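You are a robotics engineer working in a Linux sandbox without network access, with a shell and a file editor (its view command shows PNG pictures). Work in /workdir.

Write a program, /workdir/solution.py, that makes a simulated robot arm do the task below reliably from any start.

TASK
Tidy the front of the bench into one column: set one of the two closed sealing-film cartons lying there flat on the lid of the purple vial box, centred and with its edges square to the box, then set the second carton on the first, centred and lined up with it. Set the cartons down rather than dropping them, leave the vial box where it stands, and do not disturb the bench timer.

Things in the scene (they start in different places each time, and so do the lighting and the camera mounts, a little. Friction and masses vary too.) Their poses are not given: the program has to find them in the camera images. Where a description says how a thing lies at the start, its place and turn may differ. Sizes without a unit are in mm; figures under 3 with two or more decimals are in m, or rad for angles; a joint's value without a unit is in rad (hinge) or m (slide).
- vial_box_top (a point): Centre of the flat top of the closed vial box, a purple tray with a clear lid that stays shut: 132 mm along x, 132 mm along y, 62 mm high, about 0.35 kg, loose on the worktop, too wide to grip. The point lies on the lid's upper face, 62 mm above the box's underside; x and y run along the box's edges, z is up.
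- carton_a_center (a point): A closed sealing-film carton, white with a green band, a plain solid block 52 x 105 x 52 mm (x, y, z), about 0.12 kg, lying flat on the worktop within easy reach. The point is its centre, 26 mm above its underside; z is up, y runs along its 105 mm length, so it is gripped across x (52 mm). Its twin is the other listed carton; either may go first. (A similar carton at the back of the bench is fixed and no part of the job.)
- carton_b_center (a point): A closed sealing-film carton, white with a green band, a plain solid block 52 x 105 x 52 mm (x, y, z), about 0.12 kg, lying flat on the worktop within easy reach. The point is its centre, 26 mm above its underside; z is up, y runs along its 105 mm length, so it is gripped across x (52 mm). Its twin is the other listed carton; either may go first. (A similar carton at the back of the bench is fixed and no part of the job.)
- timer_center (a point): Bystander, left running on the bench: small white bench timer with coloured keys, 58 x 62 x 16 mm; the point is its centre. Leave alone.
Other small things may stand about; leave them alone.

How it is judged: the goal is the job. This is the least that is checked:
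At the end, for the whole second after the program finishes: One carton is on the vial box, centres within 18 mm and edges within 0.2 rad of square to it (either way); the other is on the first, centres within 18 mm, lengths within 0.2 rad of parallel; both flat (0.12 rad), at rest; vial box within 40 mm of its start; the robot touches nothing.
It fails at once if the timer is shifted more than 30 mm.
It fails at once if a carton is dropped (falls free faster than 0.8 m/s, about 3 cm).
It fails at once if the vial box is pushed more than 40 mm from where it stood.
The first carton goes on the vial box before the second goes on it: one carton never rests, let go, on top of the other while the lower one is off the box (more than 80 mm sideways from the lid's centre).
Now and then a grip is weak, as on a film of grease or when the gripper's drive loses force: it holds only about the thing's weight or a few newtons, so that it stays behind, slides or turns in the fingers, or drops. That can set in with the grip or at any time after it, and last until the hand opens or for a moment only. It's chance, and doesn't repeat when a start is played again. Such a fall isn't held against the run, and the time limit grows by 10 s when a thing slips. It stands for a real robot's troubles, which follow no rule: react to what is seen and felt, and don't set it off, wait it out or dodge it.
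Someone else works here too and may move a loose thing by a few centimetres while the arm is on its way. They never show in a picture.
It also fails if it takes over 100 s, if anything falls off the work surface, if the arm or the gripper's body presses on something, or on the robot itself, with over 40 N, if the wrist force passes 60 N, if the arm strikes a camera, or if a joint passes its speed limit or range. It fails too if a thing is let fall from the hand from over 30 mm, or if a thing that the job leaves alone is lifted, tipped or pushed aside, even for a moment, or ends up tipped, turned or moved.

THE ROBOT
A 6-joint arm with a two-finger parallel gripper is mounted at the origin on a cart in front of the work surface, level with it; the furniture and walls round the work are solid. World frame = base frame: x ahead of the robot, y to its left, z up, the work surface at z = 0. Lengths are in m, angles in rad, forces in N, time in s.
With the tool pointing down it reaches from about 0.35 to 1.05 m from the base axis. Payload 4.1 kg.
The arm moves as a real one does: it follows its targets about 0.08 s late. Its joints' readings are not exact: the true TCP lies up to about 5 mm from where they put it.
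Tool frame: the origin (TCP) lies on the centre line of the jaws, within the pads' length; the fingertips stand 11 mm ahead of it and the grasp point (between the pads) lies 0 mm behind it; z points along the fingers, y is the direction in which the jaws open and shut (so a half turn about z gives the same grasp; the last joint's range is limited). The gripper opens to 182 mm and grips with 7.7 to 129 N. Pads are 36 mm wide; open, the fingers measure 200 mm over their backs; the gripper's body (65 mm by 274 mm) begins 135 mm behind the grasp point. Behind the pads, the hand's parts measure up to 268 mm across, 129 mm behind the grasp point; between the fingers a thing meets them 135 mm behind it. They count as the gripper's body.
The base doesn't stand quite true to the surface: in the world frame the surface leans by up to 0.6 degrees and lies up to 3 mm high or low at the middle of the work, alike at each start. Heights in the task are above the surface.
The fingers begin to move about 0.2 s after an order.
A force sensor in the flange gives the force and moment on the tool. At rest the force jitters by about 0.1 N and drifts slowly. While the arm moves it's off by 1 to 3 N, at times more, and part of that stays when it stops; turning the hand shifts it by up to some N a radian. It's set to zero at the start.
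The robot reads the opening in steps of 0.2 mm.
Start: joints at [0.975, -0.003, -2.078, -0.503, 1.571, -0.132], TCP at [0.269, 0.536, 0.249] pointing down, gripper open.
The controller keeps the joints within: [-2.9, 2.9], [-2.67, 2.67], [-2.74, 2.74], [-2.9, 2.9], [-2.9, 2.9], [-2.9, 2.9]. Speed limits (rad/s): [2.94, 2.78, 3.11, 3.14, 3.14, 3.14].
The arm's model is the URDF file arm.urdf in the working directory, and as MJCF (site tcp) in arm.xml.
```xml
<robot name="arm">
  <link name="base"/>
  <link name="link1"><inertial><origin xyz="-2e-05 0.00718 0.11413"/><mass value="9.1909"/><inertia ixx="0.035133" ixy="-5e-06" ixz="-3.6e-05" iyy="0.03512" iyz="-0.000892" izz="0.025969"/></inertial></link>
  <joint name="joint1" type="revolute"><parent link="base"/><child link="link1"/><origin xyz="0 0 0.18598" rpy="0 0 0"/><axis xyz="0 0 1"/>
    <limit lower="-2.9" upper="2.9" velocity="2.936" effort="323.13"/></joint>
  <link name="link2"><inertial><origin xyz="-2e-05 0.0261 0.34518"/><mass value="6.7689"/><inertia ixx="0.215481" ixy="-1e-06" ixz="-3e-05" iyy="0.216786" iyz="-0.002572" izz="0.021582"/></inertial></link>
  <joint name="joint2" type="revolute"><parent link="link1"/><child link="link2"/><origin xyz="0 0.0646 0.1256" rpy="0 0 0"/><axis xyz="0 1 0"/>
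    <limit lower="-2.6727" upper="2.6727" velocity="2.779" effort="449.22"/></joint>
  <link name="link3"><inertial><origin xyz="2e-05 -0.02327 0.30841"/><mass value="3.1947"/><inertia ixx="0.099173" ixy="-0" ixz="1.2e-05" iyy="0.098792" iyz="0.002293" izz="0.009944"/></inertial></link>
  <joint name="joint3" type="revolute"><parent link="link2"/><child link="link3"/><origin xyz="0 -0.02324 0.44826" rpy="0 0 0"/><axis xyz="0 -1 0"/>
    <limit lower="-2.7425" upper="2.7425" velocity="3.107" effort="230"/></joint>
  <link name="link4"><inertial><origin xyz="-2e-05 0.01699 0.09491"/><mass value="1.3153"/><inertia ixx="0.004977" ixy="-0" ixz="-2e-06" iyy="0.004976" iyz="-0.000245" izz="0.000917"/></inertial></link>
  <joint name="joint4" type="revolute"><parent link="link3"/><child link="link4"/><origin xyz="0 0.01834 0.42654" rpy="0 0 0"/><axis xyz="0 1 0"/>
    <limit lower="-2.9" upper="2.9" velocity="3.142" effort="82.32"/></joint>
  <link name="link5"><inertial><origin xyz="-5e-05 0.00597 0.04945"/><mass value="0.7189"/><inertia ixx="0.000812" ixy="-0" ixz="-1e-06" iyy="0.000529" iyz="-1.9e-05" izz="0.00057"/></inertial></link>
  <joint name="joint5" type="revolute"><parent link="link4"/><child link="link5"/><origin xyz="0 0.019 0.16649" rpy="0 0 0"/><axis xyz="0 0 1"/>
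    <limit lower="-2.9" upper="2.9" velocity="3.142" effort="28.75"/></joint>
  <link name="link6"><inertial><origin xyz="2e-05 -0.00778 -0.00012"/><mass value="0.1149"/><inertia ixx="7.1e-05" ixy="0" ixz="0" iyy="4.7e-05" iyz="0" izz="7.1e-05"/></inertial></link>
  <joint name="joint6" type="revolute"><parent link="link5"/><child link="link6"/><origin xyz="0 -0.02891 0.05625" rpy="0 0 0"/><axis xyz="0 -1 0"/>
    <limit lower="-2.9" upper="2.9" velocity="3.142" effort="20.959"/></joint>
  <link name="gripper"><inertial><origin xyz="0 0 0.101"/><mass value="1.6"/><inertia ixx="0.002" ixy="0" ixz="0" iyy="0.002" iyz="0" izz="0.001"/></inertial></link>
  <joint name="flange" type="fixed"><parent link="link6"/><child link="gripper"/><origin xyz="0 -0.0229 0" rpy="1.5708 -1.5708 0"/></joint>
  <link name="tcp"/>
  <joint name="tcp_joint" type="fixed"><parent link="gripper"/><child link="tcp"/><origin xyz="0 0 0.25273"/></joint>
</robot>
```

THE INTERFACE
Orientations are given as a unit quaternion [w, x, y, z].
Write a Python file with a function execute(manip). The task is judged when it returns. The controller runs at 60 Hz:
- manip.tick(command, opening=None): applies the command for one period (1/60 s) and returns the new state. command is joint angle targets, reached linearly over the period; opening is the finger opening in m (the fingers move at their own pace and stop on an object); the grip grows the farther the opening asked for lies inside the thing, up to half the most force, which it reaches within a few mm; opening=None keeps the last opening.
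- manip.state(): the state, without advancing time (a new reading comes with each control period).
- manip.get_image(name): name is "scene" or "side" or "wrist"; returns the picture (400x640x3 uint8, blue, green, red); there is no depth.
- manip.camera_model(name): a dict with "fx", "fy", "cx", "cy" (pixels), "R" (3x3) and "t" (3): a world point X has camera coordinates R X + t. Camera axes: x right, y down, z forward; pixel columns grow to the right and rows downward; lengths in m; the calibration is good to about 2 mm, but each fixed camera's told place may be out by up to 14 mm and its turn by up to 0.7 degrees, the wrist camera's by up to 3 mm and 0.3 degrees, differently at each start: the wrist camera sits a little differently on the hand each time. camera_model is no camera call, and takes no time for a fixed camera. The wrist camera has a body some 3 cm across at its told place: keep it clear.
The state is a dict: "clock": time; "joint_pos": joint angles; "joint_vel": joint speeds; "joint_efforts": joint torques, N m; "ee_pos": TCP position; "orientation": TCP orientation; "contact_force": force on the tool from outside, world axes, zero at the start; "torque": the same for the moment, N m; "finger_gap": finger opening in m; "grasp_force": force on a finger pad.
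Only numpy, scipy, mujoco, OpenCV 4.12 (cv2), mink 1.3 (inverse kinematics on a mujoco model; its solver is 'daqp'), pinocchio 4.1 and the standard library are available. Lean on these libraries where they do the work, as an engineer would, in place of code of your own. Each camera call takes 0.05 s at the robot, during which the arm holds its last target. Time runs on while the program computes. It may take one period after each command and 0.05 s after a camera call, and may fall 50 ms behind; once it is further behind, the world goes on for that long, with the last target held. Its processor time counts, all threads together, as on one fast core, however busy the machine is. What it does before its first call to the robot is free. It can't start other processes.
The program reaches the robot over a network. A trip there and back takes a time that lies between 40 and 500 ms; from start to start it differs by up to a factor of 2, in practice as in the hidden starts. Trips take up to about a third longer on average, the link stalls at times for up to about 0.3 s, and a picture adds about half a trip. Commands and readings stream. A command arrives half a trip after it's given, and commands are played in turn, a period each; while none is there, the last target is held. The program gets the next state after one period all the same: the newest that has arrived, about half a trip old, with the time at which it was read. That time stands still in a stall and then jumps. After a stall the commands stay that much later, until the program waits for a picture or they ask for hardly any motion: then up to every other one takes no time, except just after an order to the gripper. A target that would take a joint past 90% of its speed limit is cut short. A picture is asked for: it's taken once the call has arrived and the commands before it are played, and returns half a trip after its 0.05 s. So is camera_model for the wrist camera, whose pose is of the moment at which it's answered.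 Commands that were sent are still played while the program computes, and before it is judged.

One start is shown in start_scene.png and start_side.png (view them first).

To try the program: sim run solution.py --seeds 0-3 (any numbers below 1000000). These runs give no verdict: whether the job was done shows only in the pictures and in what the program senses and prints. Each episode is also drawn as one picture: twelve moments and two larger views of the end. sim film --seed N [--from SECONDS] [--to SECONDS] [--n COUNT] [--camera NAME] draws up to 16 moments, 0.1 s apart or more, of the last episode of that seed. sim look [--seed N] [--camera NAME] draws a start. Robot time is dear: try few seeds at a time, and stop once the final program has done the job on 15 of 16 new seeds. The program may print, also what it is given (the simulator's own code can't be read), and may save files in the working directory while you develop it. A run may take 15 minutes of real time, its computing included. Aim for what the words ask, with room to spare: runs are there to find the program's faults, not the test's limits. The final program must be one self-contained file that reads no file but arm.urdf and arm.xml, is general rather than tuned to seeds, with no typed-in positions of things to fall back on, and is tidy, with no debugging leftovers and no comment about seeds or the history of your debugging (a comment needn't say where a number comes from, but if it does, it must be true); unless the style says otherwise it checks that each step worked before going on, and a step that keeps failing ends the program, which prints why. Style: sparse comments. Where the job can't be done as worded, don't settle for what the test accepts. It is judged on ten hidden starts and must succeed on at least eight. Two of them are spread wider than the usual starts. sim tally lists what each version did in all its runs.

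```bash
cd /workdir; ls -la; cat arm.xml; sim --help; nproc
```

View /workdir/start_scene.png

View /workdir/start_side.png

```text
total 788
drwxr-xr-x  3 agent agent   4096 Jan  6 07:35 .
drwxr-xr-x 23 root  root    4096 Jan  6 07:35 ..
-rw-r--r--  1 agent agent   3058 Jan  1  1970 arm.urdf
-rw-r--r--  1 agent agent   2097 Jan  1  1970 arm.xml
drwxr-xr-x  2 agent agent   4096 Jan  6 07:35 pics
-rw-r--r--  1 agent agent 369904 Jan  1  1970 start_scene.png
-rw-r--r--  1 agent agent 410385 Jan  1  1970 start_side.png
<mujoco model="arm">
  <compiler angle="radian" eulerseq="XYZ"/>
  <worldbody>
    <body name="link1" pos="0 0 0.18598" euler="0 0 0">
      <joint name="joint1" axis="0 0 1" range="-2.9 2.9" armature="11.9"/>
      <inertial pos="-2e-05 0.00718 0.11413" mass="9.1909" fullinertia="0.035133 0.03512 0.025969 -5e-06 -3.6e-05 -0.000892"/>
      <body name="link2" pos="0 0.0646 0.1256" euler="0 0 0">
        <joint name="joint2" axis="0 1 0" range="-2.6727 2.6727" armature="20.3"/>
        <inertial pos="-2e-05 0.0261 0.34518" mass="6.7689" fullinertia="0.215481 0.216786 0.021582 -1e-06 -3e-05 -0.002572"/>
        <body name="link3" pos="0 -0.02324 0.44826" euler="0 0 0">
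          <joint name="joint3" axis="0 -1 0" range="-2.7425 2.7425" armature="6.98"/>
          <inertial pos="2e-05 -0.02327 0.30841" mass="3.1947" fullinertia="0.099173 0.098792 0.009944 -0 1.2e-05 0.002293"/>
          <body name="link4" pos="0 0.01834 0.42654" euler="0 0 0">
            <joint name="joint4" axis="0 1 0" range="-2.9 2.9" armature="0.504"/>
            <inertial pos="-2e-05 0.01699 0.09491" mass="1.3153" fullinertia="0.004977 0.004976 0.000917 -0 -2e-06 -0.000245"/>
            <body name="link5" pos="0 0.019 0.16649" euler="0 0 0">
              <joint name="joint5" axis="0 0 1" range="-2.9 2.9" armature="0.152"/>
              <inertial pos="-5e-05 0.00597 0.04945" mass="0.7189" fullinertia="0.000812 0.000529 0.00057 -0 -1e-06 -1.9e-05"/>
              <body name="link6" pos="0 -0.02891 0.05625" euler="0 0 0">
                <joint name="joint6" axis="0 -1 0" range="-2.9 2.9" armature="0.114"/>
                <inertial pos="2e-05 -0.00778 -0.00012" mass="0.1149" fullinertia="7.1e-05 4.7e-05 7.1e-05 0 0 0"/>
                <body name="gripper" pos="0 -0.0229 0" euler="1.5708 -1.5708 0">
                  <inertial pos="0 0 0.101" mass="1.6" diaginertia="0.002 0.002 0.001"/>
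                  <site name="tcp" pos="0 0 0.25273"/>
                </body>
              </body>
            </body>
          </body>
        </body>
      </body>
    </body>
  </worldbody>
</mujoco>usage: sim [-h] {run,look,film,tally} ...

positional arguments:
  {run,look,film,tally}

options:
  -h, --help            show this help message and exit
4
```

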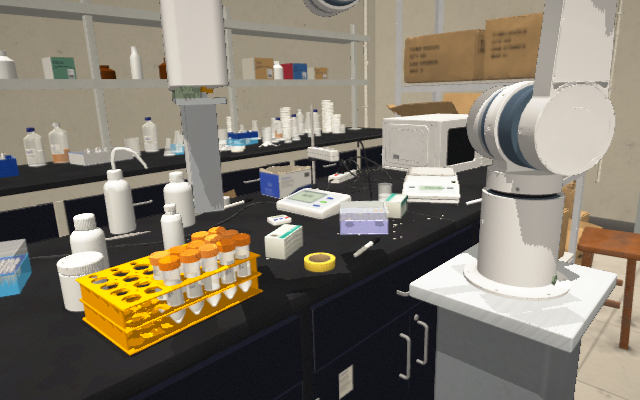

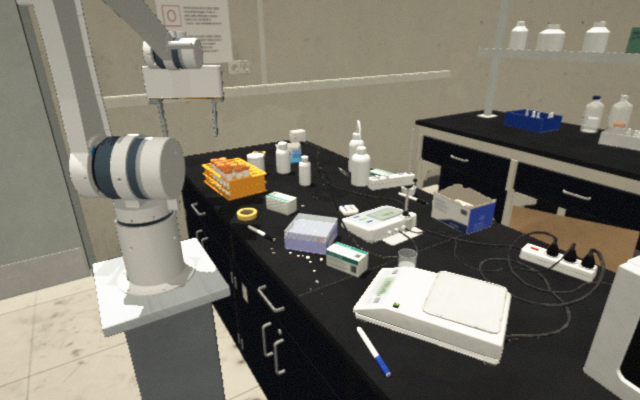

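```bash
cd /workdir; sim run -h; sim look -h; sim film -h; for s in 1 2 3; do sim look --seed $s; done; sim look --seed 1 --camera wrist; ls pics
```

```text
usage: sim run [-h] [--seeds SEEDS] [--film] program

positional arguments:
  program

options:
  -h, --help     show this help message and exit
  --seeds SEEDS
  --film
usage: sim look [-h] [--seed SEED] [--camera CAMERA]

options:
  -h, --help       show this help message and exit
  --seed SEED
  --camera CAMERA
usage: sim film [-h] [--seed SEED] [--from START] [--to STOP] [--n N]
                [--camera CAMERA]

options:
  -h, --help       show this help message and exit
  --seed SEED
  --from START
  --to STOP
  --n N
  --camera CAMERA
picture: /workdir/pics/look_1.png
picture: /workdir/pics/look_2.png
picture: /workdir/pics/look_3.png
picture: /workdir/pics/look_4.png
look_1.png
look_2.png
look_3.png
look_4.png
```

View /workdir/pics/look_1.png

View /workdir/pics/look_2.png

View /workdir/pics/look_3.png

View /workdir/pics/look_4.png

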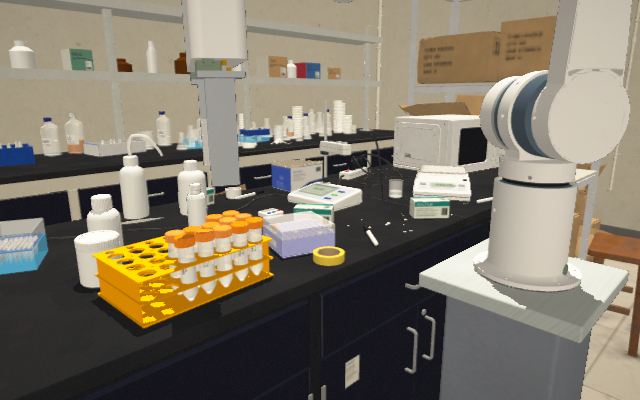

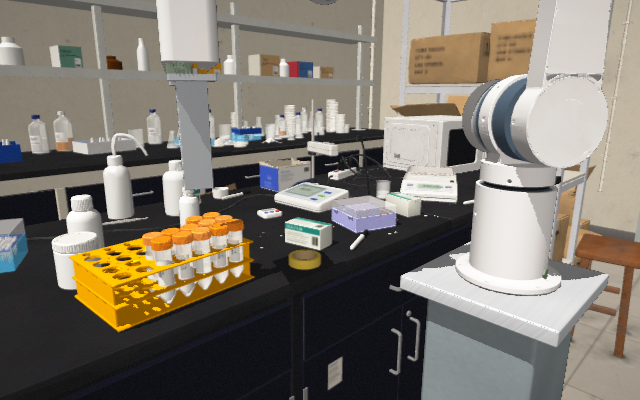

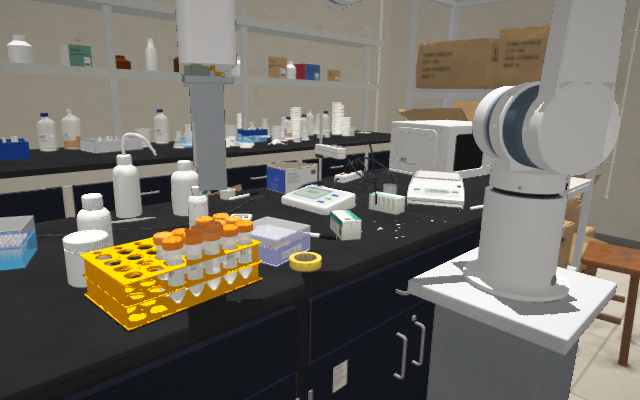

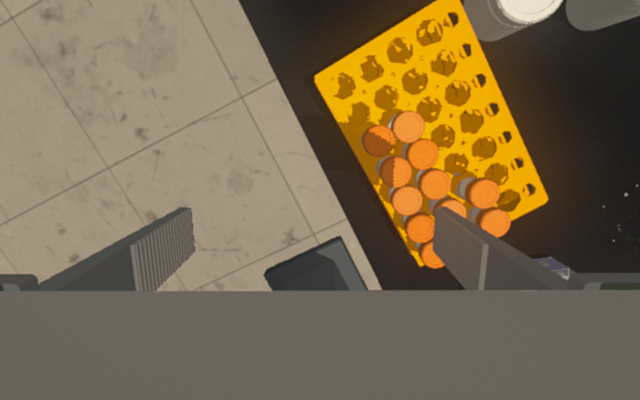

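```bash
cd /workdir; mkdir -p dev; cat > dev/probe.py <<'E'
import numpy as np, mujoco, cv2, pickle, time
from scipy.spatial.transform import Rotation as Ro
np.set_printoptions(precision=4,suppress=True)
def execute(m):
    s=m.state(); print(s)
    for n in ['scene','side','wrist']:
        c=m.camera_model(n); R=np.array(c['R']);t=np.array(c['t']);print(n,c,-R.T@t, m.state()['clock'])
    Rt=Ro.from_quat(np.roll(s['orientation'],-1)).as_matrix()
    print(Rt); print(Rt.T@R.T, Rt.T@(-R.T@t-s['ee_pos']))
E
sim run dev/probe.py --seeds 0; python3 -c "import matplotlib; print('mpl')"
```

```text
seed 0: ran (1.43 s)
  peaks (forces smoothed over 0.04 s; joint_speed as a share of its limit): {'wrist_N': 0.03, 'joint_speed': 0.0}
  printed:
    {'clock': 0.0, 'joint_pos': array([ 0.9745, -0.003 , -2.0783, -0.5032,  1.5708, -0.1315]), 'joint_vel': array([ 0.0011, -0.0007, -0.0016, -0.0007, -0.0021, -0.0001]), 'joint_efforts': array([  0.1989, -28.5586,  28.5528,  -6.5041,   0.003 ,   0.0238]), 'ee_pos': array([0.2687, 0.536 , 0.2488]), 'orientation': array([ 0.0003,  0.8509,  0.5253, -0.0006]), 'contact_force': array([0., 0., 0.]), 'torque': array([-0.0001, -0.0007,  0.0004]), 'grasp_force': 0.0, 'finger_gap': 0.182253}
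    scene {'fx': 427.70019842533213, 'fy': 427.70019842533213, 'cx': 322.69228225200925, 'cy': 197.61382327513152, 'R': array([[-0.7217, -0.6916, -0.0286],
           [-0.1394,  0.1858, -0.9727],
           [ 0.678 , -0.698 , -0.2305]]), 't': array([0.3679, 0.1329, 0.8792])} [-0.312   0.8434  0.3425] 0.0
    side {'fx': 394.1640427618556, 'fy': 394.1640427618556, 'cx': 318.85342508017976, 'cy': 199.78019850301953, 'R': array([[ 0.8445, -0.5351, -0.0226],
           [-0.2318, -0.327 , -0.9162],
           [ 0.4828,  0.7789, -0.4002]]), 't': array([-0.4444,  0.1861,  1.0773])} [-0.1018 -1.016   0.5916] 0.0
    wrist {'fx': 335.361089237587, 'fy': 335.361089237587, 'cx': 322.70859423115485, 'cy': 195.661091277893, 'R': array([[ 0.8941, -0.4479,  0.0012],
           [-0.4372, -0.8722,  0.2194],
           [-0.0972, -0.1967, -0.9756]]), 't': array([-0.0064,  0.5554,  0.6185])} [0.3086 0.6032 0.4816] 0.075
    [[ 0.4482  0.8939 -0.0008]
     [ 0.8939 -0.4482 -0.0012]
     [-0.0014 -0.0002 -1.    ]]
    [[ 0.0004 -0.9759 -0.218 ]
     [ 1.      0.0001  0.0014]
     [-0.0014 -0.218   0.9759]] [ 0.0777  0.0055 -0.2329]
1 run
Traceback (most recent call last):
  File "<string>", line 1, in <module>
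    import matplotlib; print('mpl')
    ^^^^^^^^^^^^^^^^^
ModuleNotFoundError: No module named 'matplotlib'
```

```bash
cd /workdir; cat > dev/probe.py <<'E'
import numpy as np, mujoco, cv2, pickle, time, glob
from scipy.spatial.transform import Rotation as Ro
np.set_printoptions(precision=4,suppress=True)
M=mujoco.MjModel.from_xml_path('arm.xml');D=mujoco.MjData(M)
def ik(q,p,yaw):
    R=Ro.from_euler('z',yaw).as_matrix()@np.diag([1,-1,-1]);q=q.copy()
    for i in range(100):
        D.qpos[:]=q;mujoco.mj_kinematics(M,D);mujoco.mj_comPos(M,D)
        e=np.r_[p-D.site_xpos[0],Ro.from_matrix(R@D.site_xmat[0].reshape(3,3).T).as_rotvec()]
        J=np.zeros((6,6));mujoco.mj_jacSite(M,D,J[:3],J[3:],0)
        d=np.linalg.solve(J,e);q+=d*min(1,.2/(abs(d).max()+1e-9))
        if abs(e).max()<1e-6:break
    return q
def execute(m):
    q=np.array(m.state()['joint_pos']);out=[]
    k=len(glob.glob('dev/d*.pkl'))
    for p,yaw,T in [((.27,.53,.40),1.1,.8),((.48,0,.40),0,1.8),((.5,.12,.22),0,1.2),((.5,-.12,.22),0,1.2)]:
        q1=ik(q,np.array(p),yaw);n=int(T*60)
        for i in range(1,n+1):
            u=i/n;s=m.tick(q+(q1-q)*u**3*(10-15*u+6*u*u))
        q=q1
        if yaw: continue
        for i in range(15):s=m.tick(q)
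        t0=s['clock'];im=m.get_image('wrist');c=m.camera_model('wrist');s=m.tick(q)
        print(t0,s['clock'],s['ee_pos'],s['contact_force'],q)
        out.append((im,c,s))
    for n in ['scene','side']:out.append((m.get_image(n),m.camera_model(n),s))
    pickle.dump(out,open(f'dev/d{k}.pkl','wb'))
    cv2.imwrite(f'dev/d{k}.png',np.vstack([np.hstack([out[0][0],out[1][0]]),np.hstack([out[2][0],out[4][0]])]))
E
sim run dev/probe.py --seeds 0-3; ls dev
```

```text
seed 0: ran (8.72 s)
  peaks (forces smoothed over 0.04 s; joint_speed as a share of its limit): {'wrist_N': 3.13, 'joint_speed': 0.4}
  printed:
    2.7667 3.1833 [ 0.4801 -0.0009  0.4001] [ 7.11   -6.08   -0.6141] [-0.1647 -0.4019 -2.0186 -0.0459  1.5708 -0.1647]
    4.625 5.0083 [0.4997 0.1193 0.2198] [ 6.1799 -6.2768 -0.5778] [ 0.0819 -0.1668 -2.3045 -0.567   1.5708  0.0819]
    6.45 6.85 [ 0.4997 -0.1191  0.2194] [ 6.9507 -5.7973  0.1591] [-0.3892 -0.1668 -2.3045 -0.567   1.5708 -0.3892]
seed 1: ran (8.65 s)
  peaks (forces smoothed over 0.04 s; joint_speed as a share of its limit): {'wrist_N': 3.13, 'joint_speed': 0.4}
  printed:
    2.7917 3.175 [ 0.4801 -0.0008  0.4   ] [-6.0236  0.181   0.1422] [-0.1647 -0.4019 -2.0186 -0.0459  1.5708 -0.1647]
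    4.625 5.0 [0.4997 0.1194 0.2199] [-6.2955 -0.925   0.3718] [ 0.0819 -0.1668 -2.3045 -0.567   1.5708  0.0819]
    6.45 6.8417 [ 0.4996 -0.1195  0.2194] [-5.9913  0.26   -0.3576] [-0.3892 -0.1668 -2.3045 -0.567   1.5708 -0.3892]
seed 2: ran (9.35 s)
  peaks (forces smoothed over 0.04 s; joint_speed as a share of its limit): {'wrist_N': 3.11, 'joint_speed': 0.4}
  printed:
    2.7583 3.2417 [ 0.4801 -0.0007  0.4   ] [-1.5589 -1.7904 -0.0474] [-0.1647 -0.4019 -2.0186 -0.0459  1.5708 -0.1647]
    4.6833 5.325 [0.4994 0.1202 0.2194] [-1.7371 -1.603   0.2803] [ 0.0819 -0.1668 -2.3045 -0.567   1.5708  0.0819]
    6.7833 7.2917 [ 0.4997 -0.1191  0.2194] [-1.5663 -1.2955  0.0818] [-0.3892 -0.1668 -2.3045 -0.567   1.5708 -0.3892]
seed 3: ran (9.26 s)
  peaks (forces smoothed over 0.04 s; joint_speed as a share of its limit): {'wrist_N': 4.86, 'joint_speed': 0.4}; upsets: ['carton_a was moved 25 mm at 4.2 s']
  printed:
    2.75 3.2667 [ 0.4801 -0.0007  0.3999] [ 1.0903 -2.3684 -0.2477] [-0.1647 -0.4019 -2.0186 -0.0459  1.5708 -0.1647]
    4.7167 5.25 [0.4996 0.1194 0.2194] [ 0.3696 -1.8848 -0.8834] [ 0.0819 -0.1668 -2.3045 -0.567   1.5708  0.0819]
    6.6667 7.2 [ 0.4995 -0.1198  0.2195] [ 0.4195 -2.0044 -0.4479] [-0.3892 -0.1668 -2.3045 -0.567   1.5708 -0.3892]
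seed 0 drawn, picture: /workdir/pics/film_5_0.png
seed 1 drawn, picture: /workdir/pics/film_5_1.png
seed 2 drawn, picture: /workdir/pics/film_5_2.png
seed 3 drawn, picture: /workdir/pics/film_5_3.png
4 run
d0.pkl
d0.png
probe.py
```

View /workdir/dev/d0.png

View /workdir/pics/film_5_3.png

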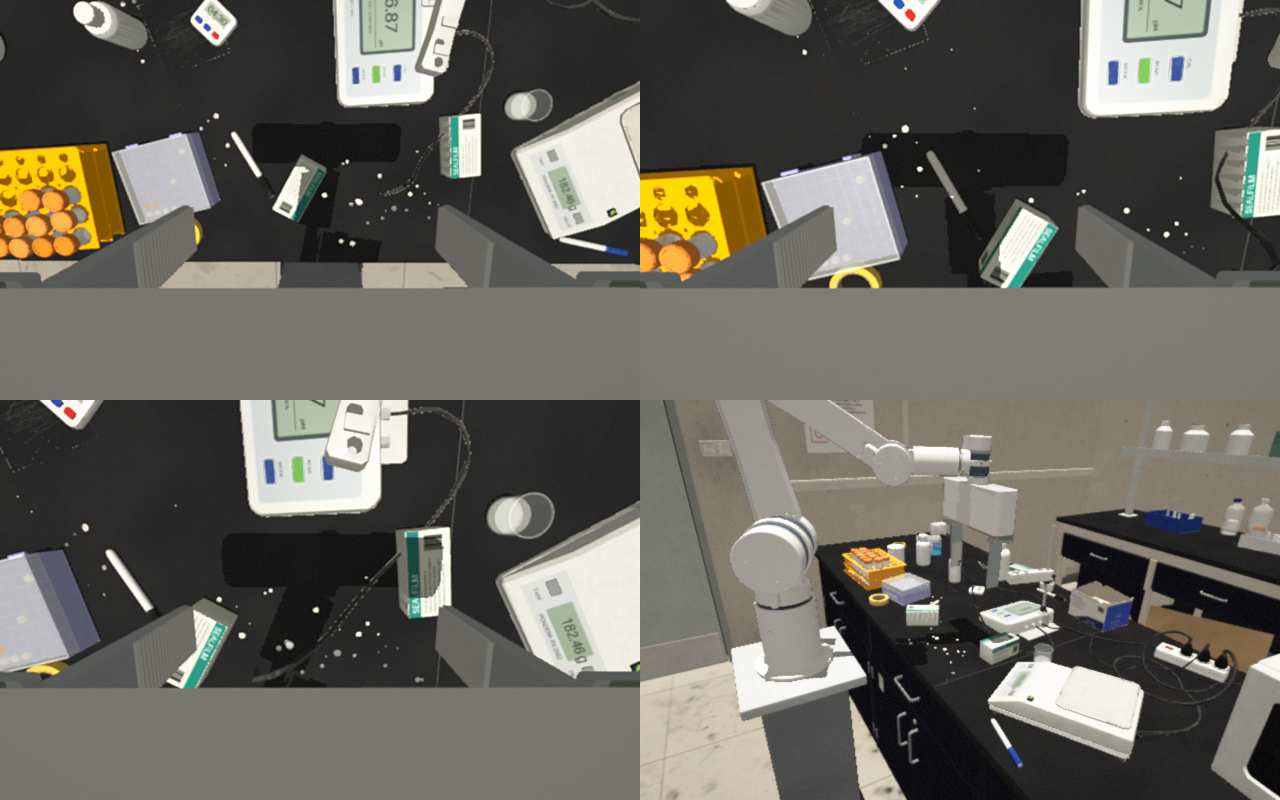

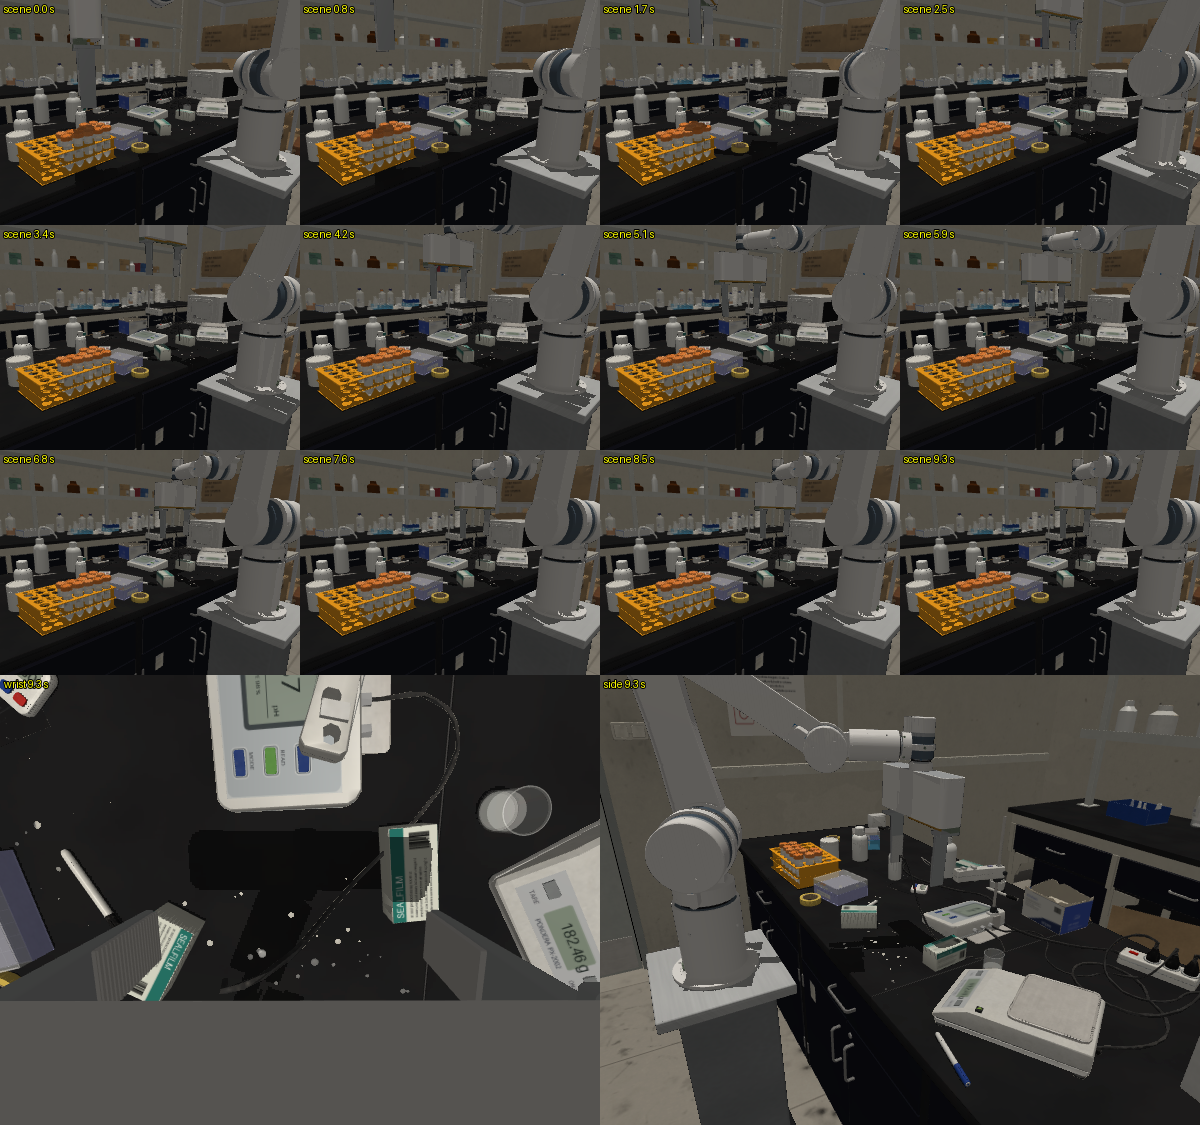

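```bash
cd /workdir; for s in $(seq 4 23); do sim look --seed $s --camera side; done > dev/looks.txt; python3 -c "
import cv2,numpy as np
f=[l.split()[-1] for l in open('dev/looks.txt')]
im=[cv2.imread(x) for x in f];print(im[0].shape)
im=[cv2.resize(i[130:310,190:460],None,fx=1.45,fy=1.45,interpolation=cv2.INTER_CUBIC) for i in im]
cv2.imwrite('dev/m.png',np.vstack([np.hstack(im[i:i+4]) for i in range(0,20,4)]))
import pickle
d=pickle.load(open('dev/d0.pkl','rb'))
cv2.imwrite('dev/z.png',np.vstack([cv2.resize(d[0][0][:290],None,fx=2.3,fy=2.3,interpolation=cv2.INTER_CUBIC),cv2.resize(d[1][0][:290],None,fx=2.3,fy=2.3,interpolation=cv2.INTER_CUBIC)]))
"
```

View /workdir/dev/m.png

View /workdir/dev/z.png

```text
(400, 640, 3)
```

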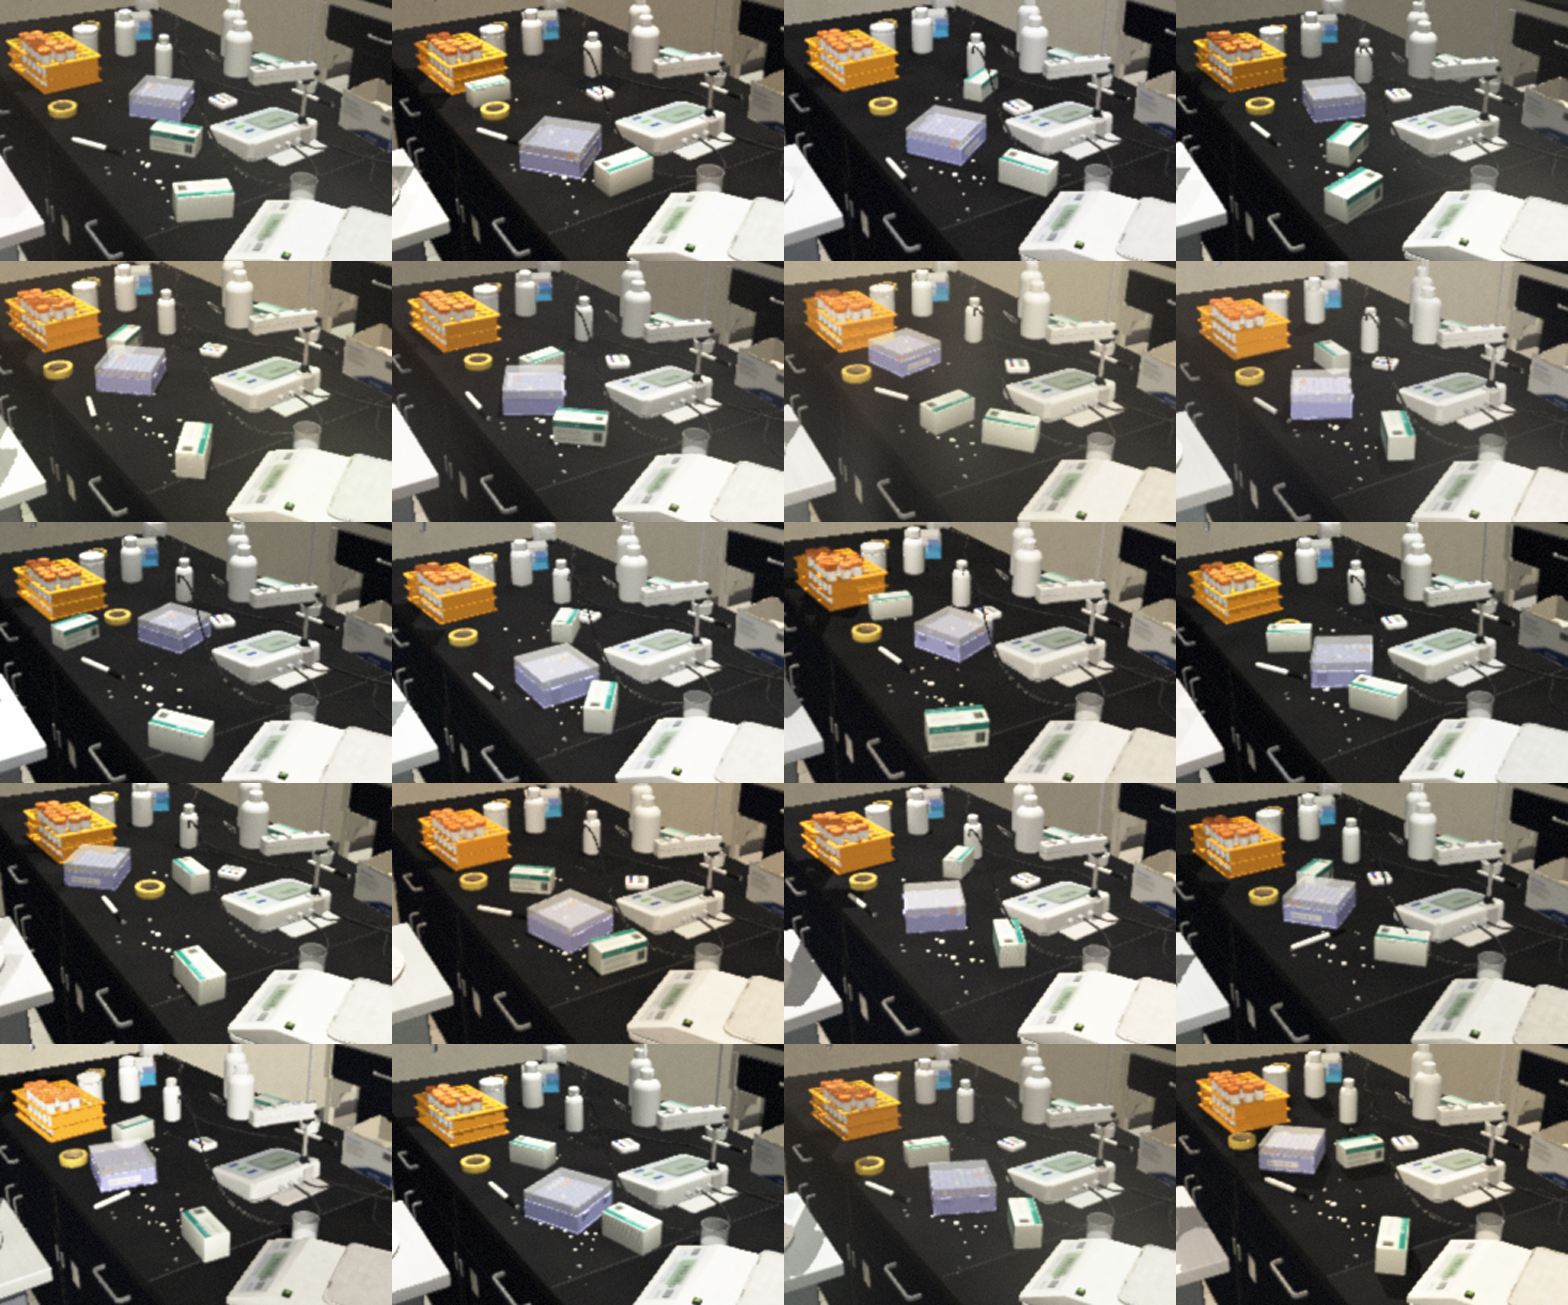

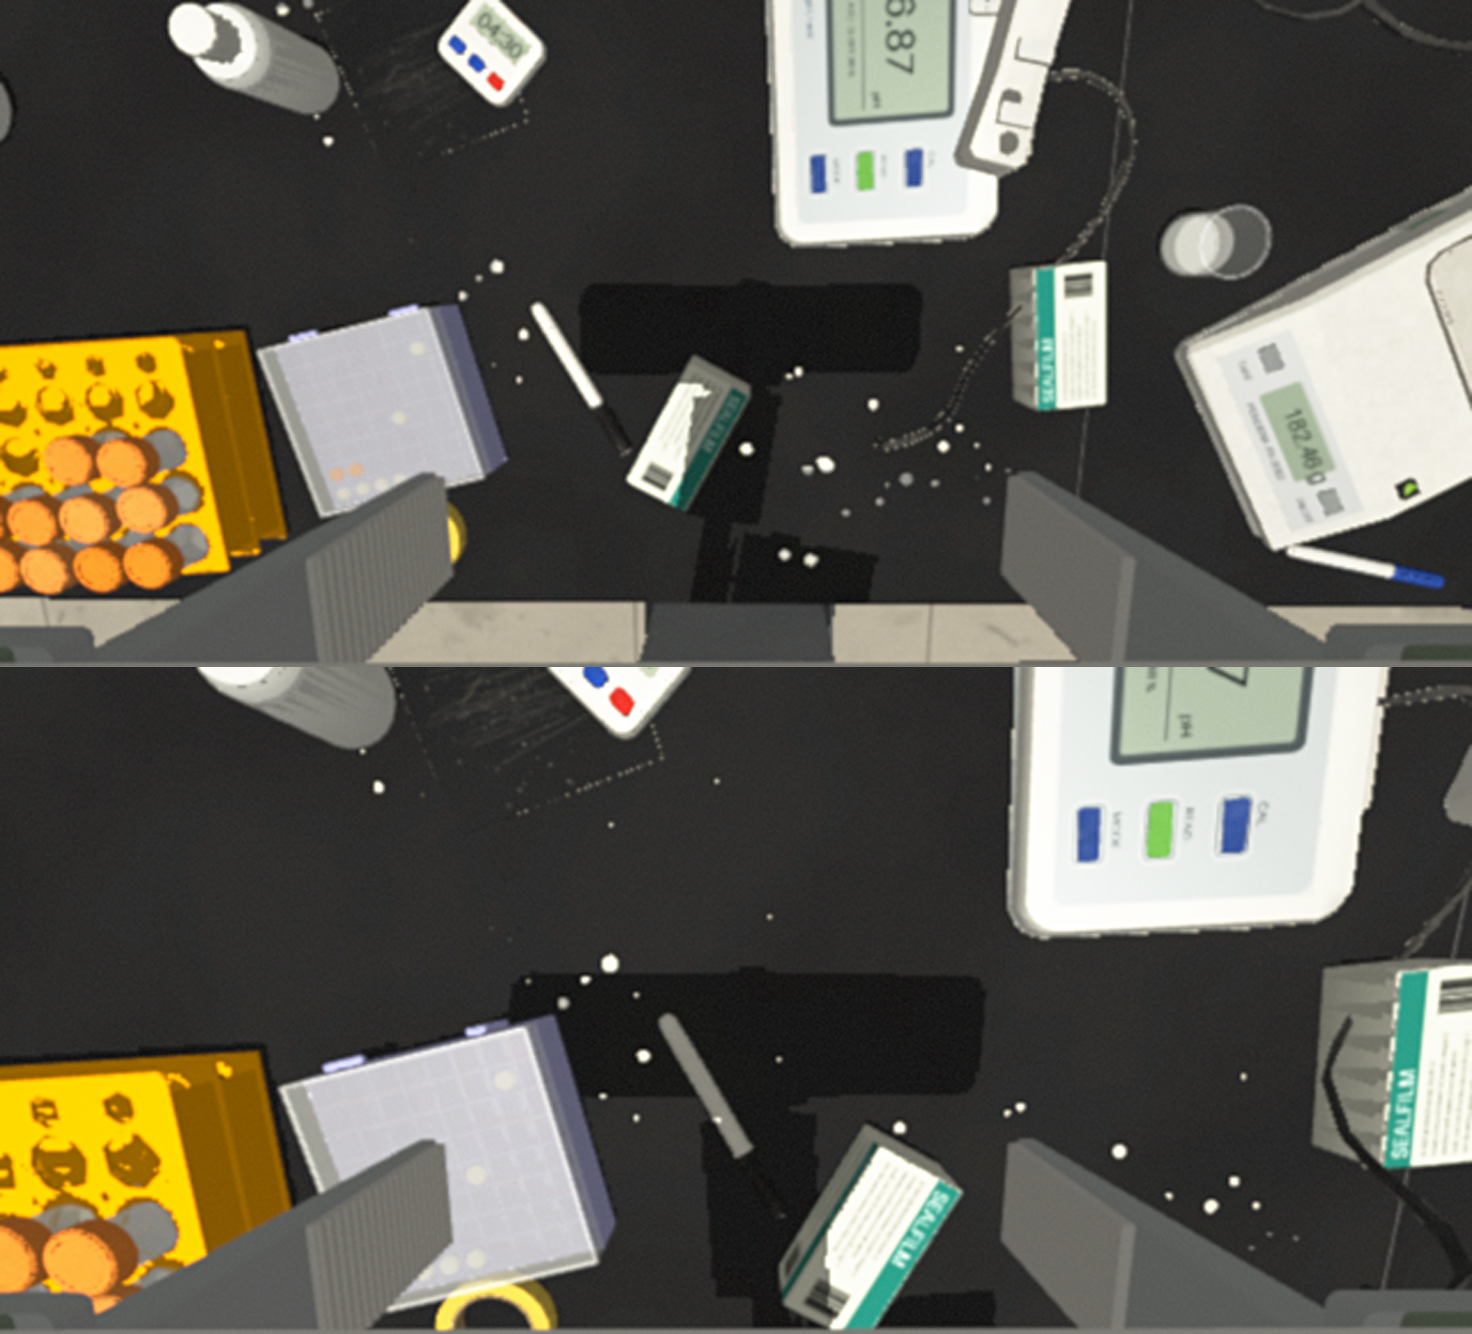

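```bash
cd /workdir; cat > dev/tri.py <<'E'
import pickle,numpy as np,cv2
np.set_printoptions(precision=4,suppress=True)
d=pickle.load(open('dev/d0.pkl','rb'))
def ray(i,u,v):
    c=d[i][1];R=c['R'];o=-R.T@c['t'];r=R.T@np.array([(u-c['cx'])/c['fx'],(v-c['cy'])/c['fy'],1]);return o,r/np.linalg.norm(r)
def tri(*a):
    A=0;b=0
    for x in a:
        o,r=ray(*x);P=np.eye(3)-np.outer(r,r);A=A+P;b=b+P@o
    return np.linalg.solve(A,b)
def pl(i,u,v,z):
    o,r=ray(i,u,v);return o+r*(z-o[2])/r[2]
print('arm',tri((0,438,62),(2,346,51)))
print('bottle',tri((0,84,13),(4,311,139)))
print('bench edge',pl(0,100,261,0),pl(0,500,262,0))
print('ph',pl(0,340,105,.03),pl(0,430,100,.03),'beaker',pl(0,520,105,0),'bal',pl(0,513,152,.05),'rack',pl(0,80,147,.07),pl(0,100,247,.07), 'timer',pl(0,214,22,.016),'bottle',pl(0,135,38,0))
for i in range(3):
    c=d[i][1];s=d[i][2]
    from scipy.spatial.transform import Rotation as Ro
    Rt=Ro.from_quat(np.roll(s['orientation'],-1)).as_matrix();R=c['R']
    print(Ro.from_matrix(Rt.T@R.T).as_rotvec(), Rt.T@(-R.T@c['t']-s['ee_pos']),c['fx'],c['cx'],c['cy'])
for n,(u,v) in dict(bench=(300,100),shadow=(300,140),teal=(455,130),white=(470,160),tealsh=(318,178),whsh=(305,165),lid=(160,175),lidside=(208,170),lidrim=(125,175),finger=(160,250),cside=(445,140)).items():
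    p=d[0][0][v,u];print(n,p,cv2.cvtColor(p[None,None],cv2.COLOR_BGR2HSV)[0,0])
cv2.imwrite('dev/z.png',cv2.resize(d[4][0][80:330,150:550],None,fx=3.5,fy=3.5,interpolation=cv2.INTER_CUBIC))
E
python3 dev/tri.py
```

View /workdir/dev/z.png

```text
arm [ 0.623  -0.141   0.2183]
bottle [0.6813 0.2933 0.1783]
bench edge [0.2818 0.4429 0.    ] [ 0.2782 -0.3659  0.    ]
ph [ 0.5844 -0.0373  0.03  ] [ 0.5926 -0.1932  0.03  ] beaker [ 0.5854 -0.3674  0.    ] bal [ 0.5046 -0.3367  0.05  ] rack [0.5156 0.3968 0.07  ] [0.339  0.3893 0.07  ] timer [0.7207 0.1761 0.016 ] bottle [0.6994 0.3208 0.    ]
[-0.1736 -0.1714  1.5637] [ 0.0777  0.0055 -0.233 ] 335.361089237587 322.70859423115485 195.661091277893
[-0.1736 -0.1714  1.5638] [ 0.0777  0.0057 -0.233 ] 335.361089237587 322.70859423115485 195.661091277893
[-0.1737 -0.1714  1.5635] [ 0.0777  0.0055 -0.2329] 335.361089237587 322.70859423115485 195.661091277893
bench [39 40 40] [30  6 40]
shadow [19 20 19] [60 13 20]
teal [138 159  42] [ 85 188 159]
white [228 242 241] [ 32  15 242]
tealsh [77 86 47] [ 83 116  86]
whsh [101 112 112] [ 30  25 112]
lid [195 192 192] [120   4 195]
lidside [112  91  90] [119  50 112]
lidrim [146 154 155] [ 27  15 155]
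finger [ 99 106 106] [ 30  17 106]
cside [ 98 109 110] [ 28  28 110]
```

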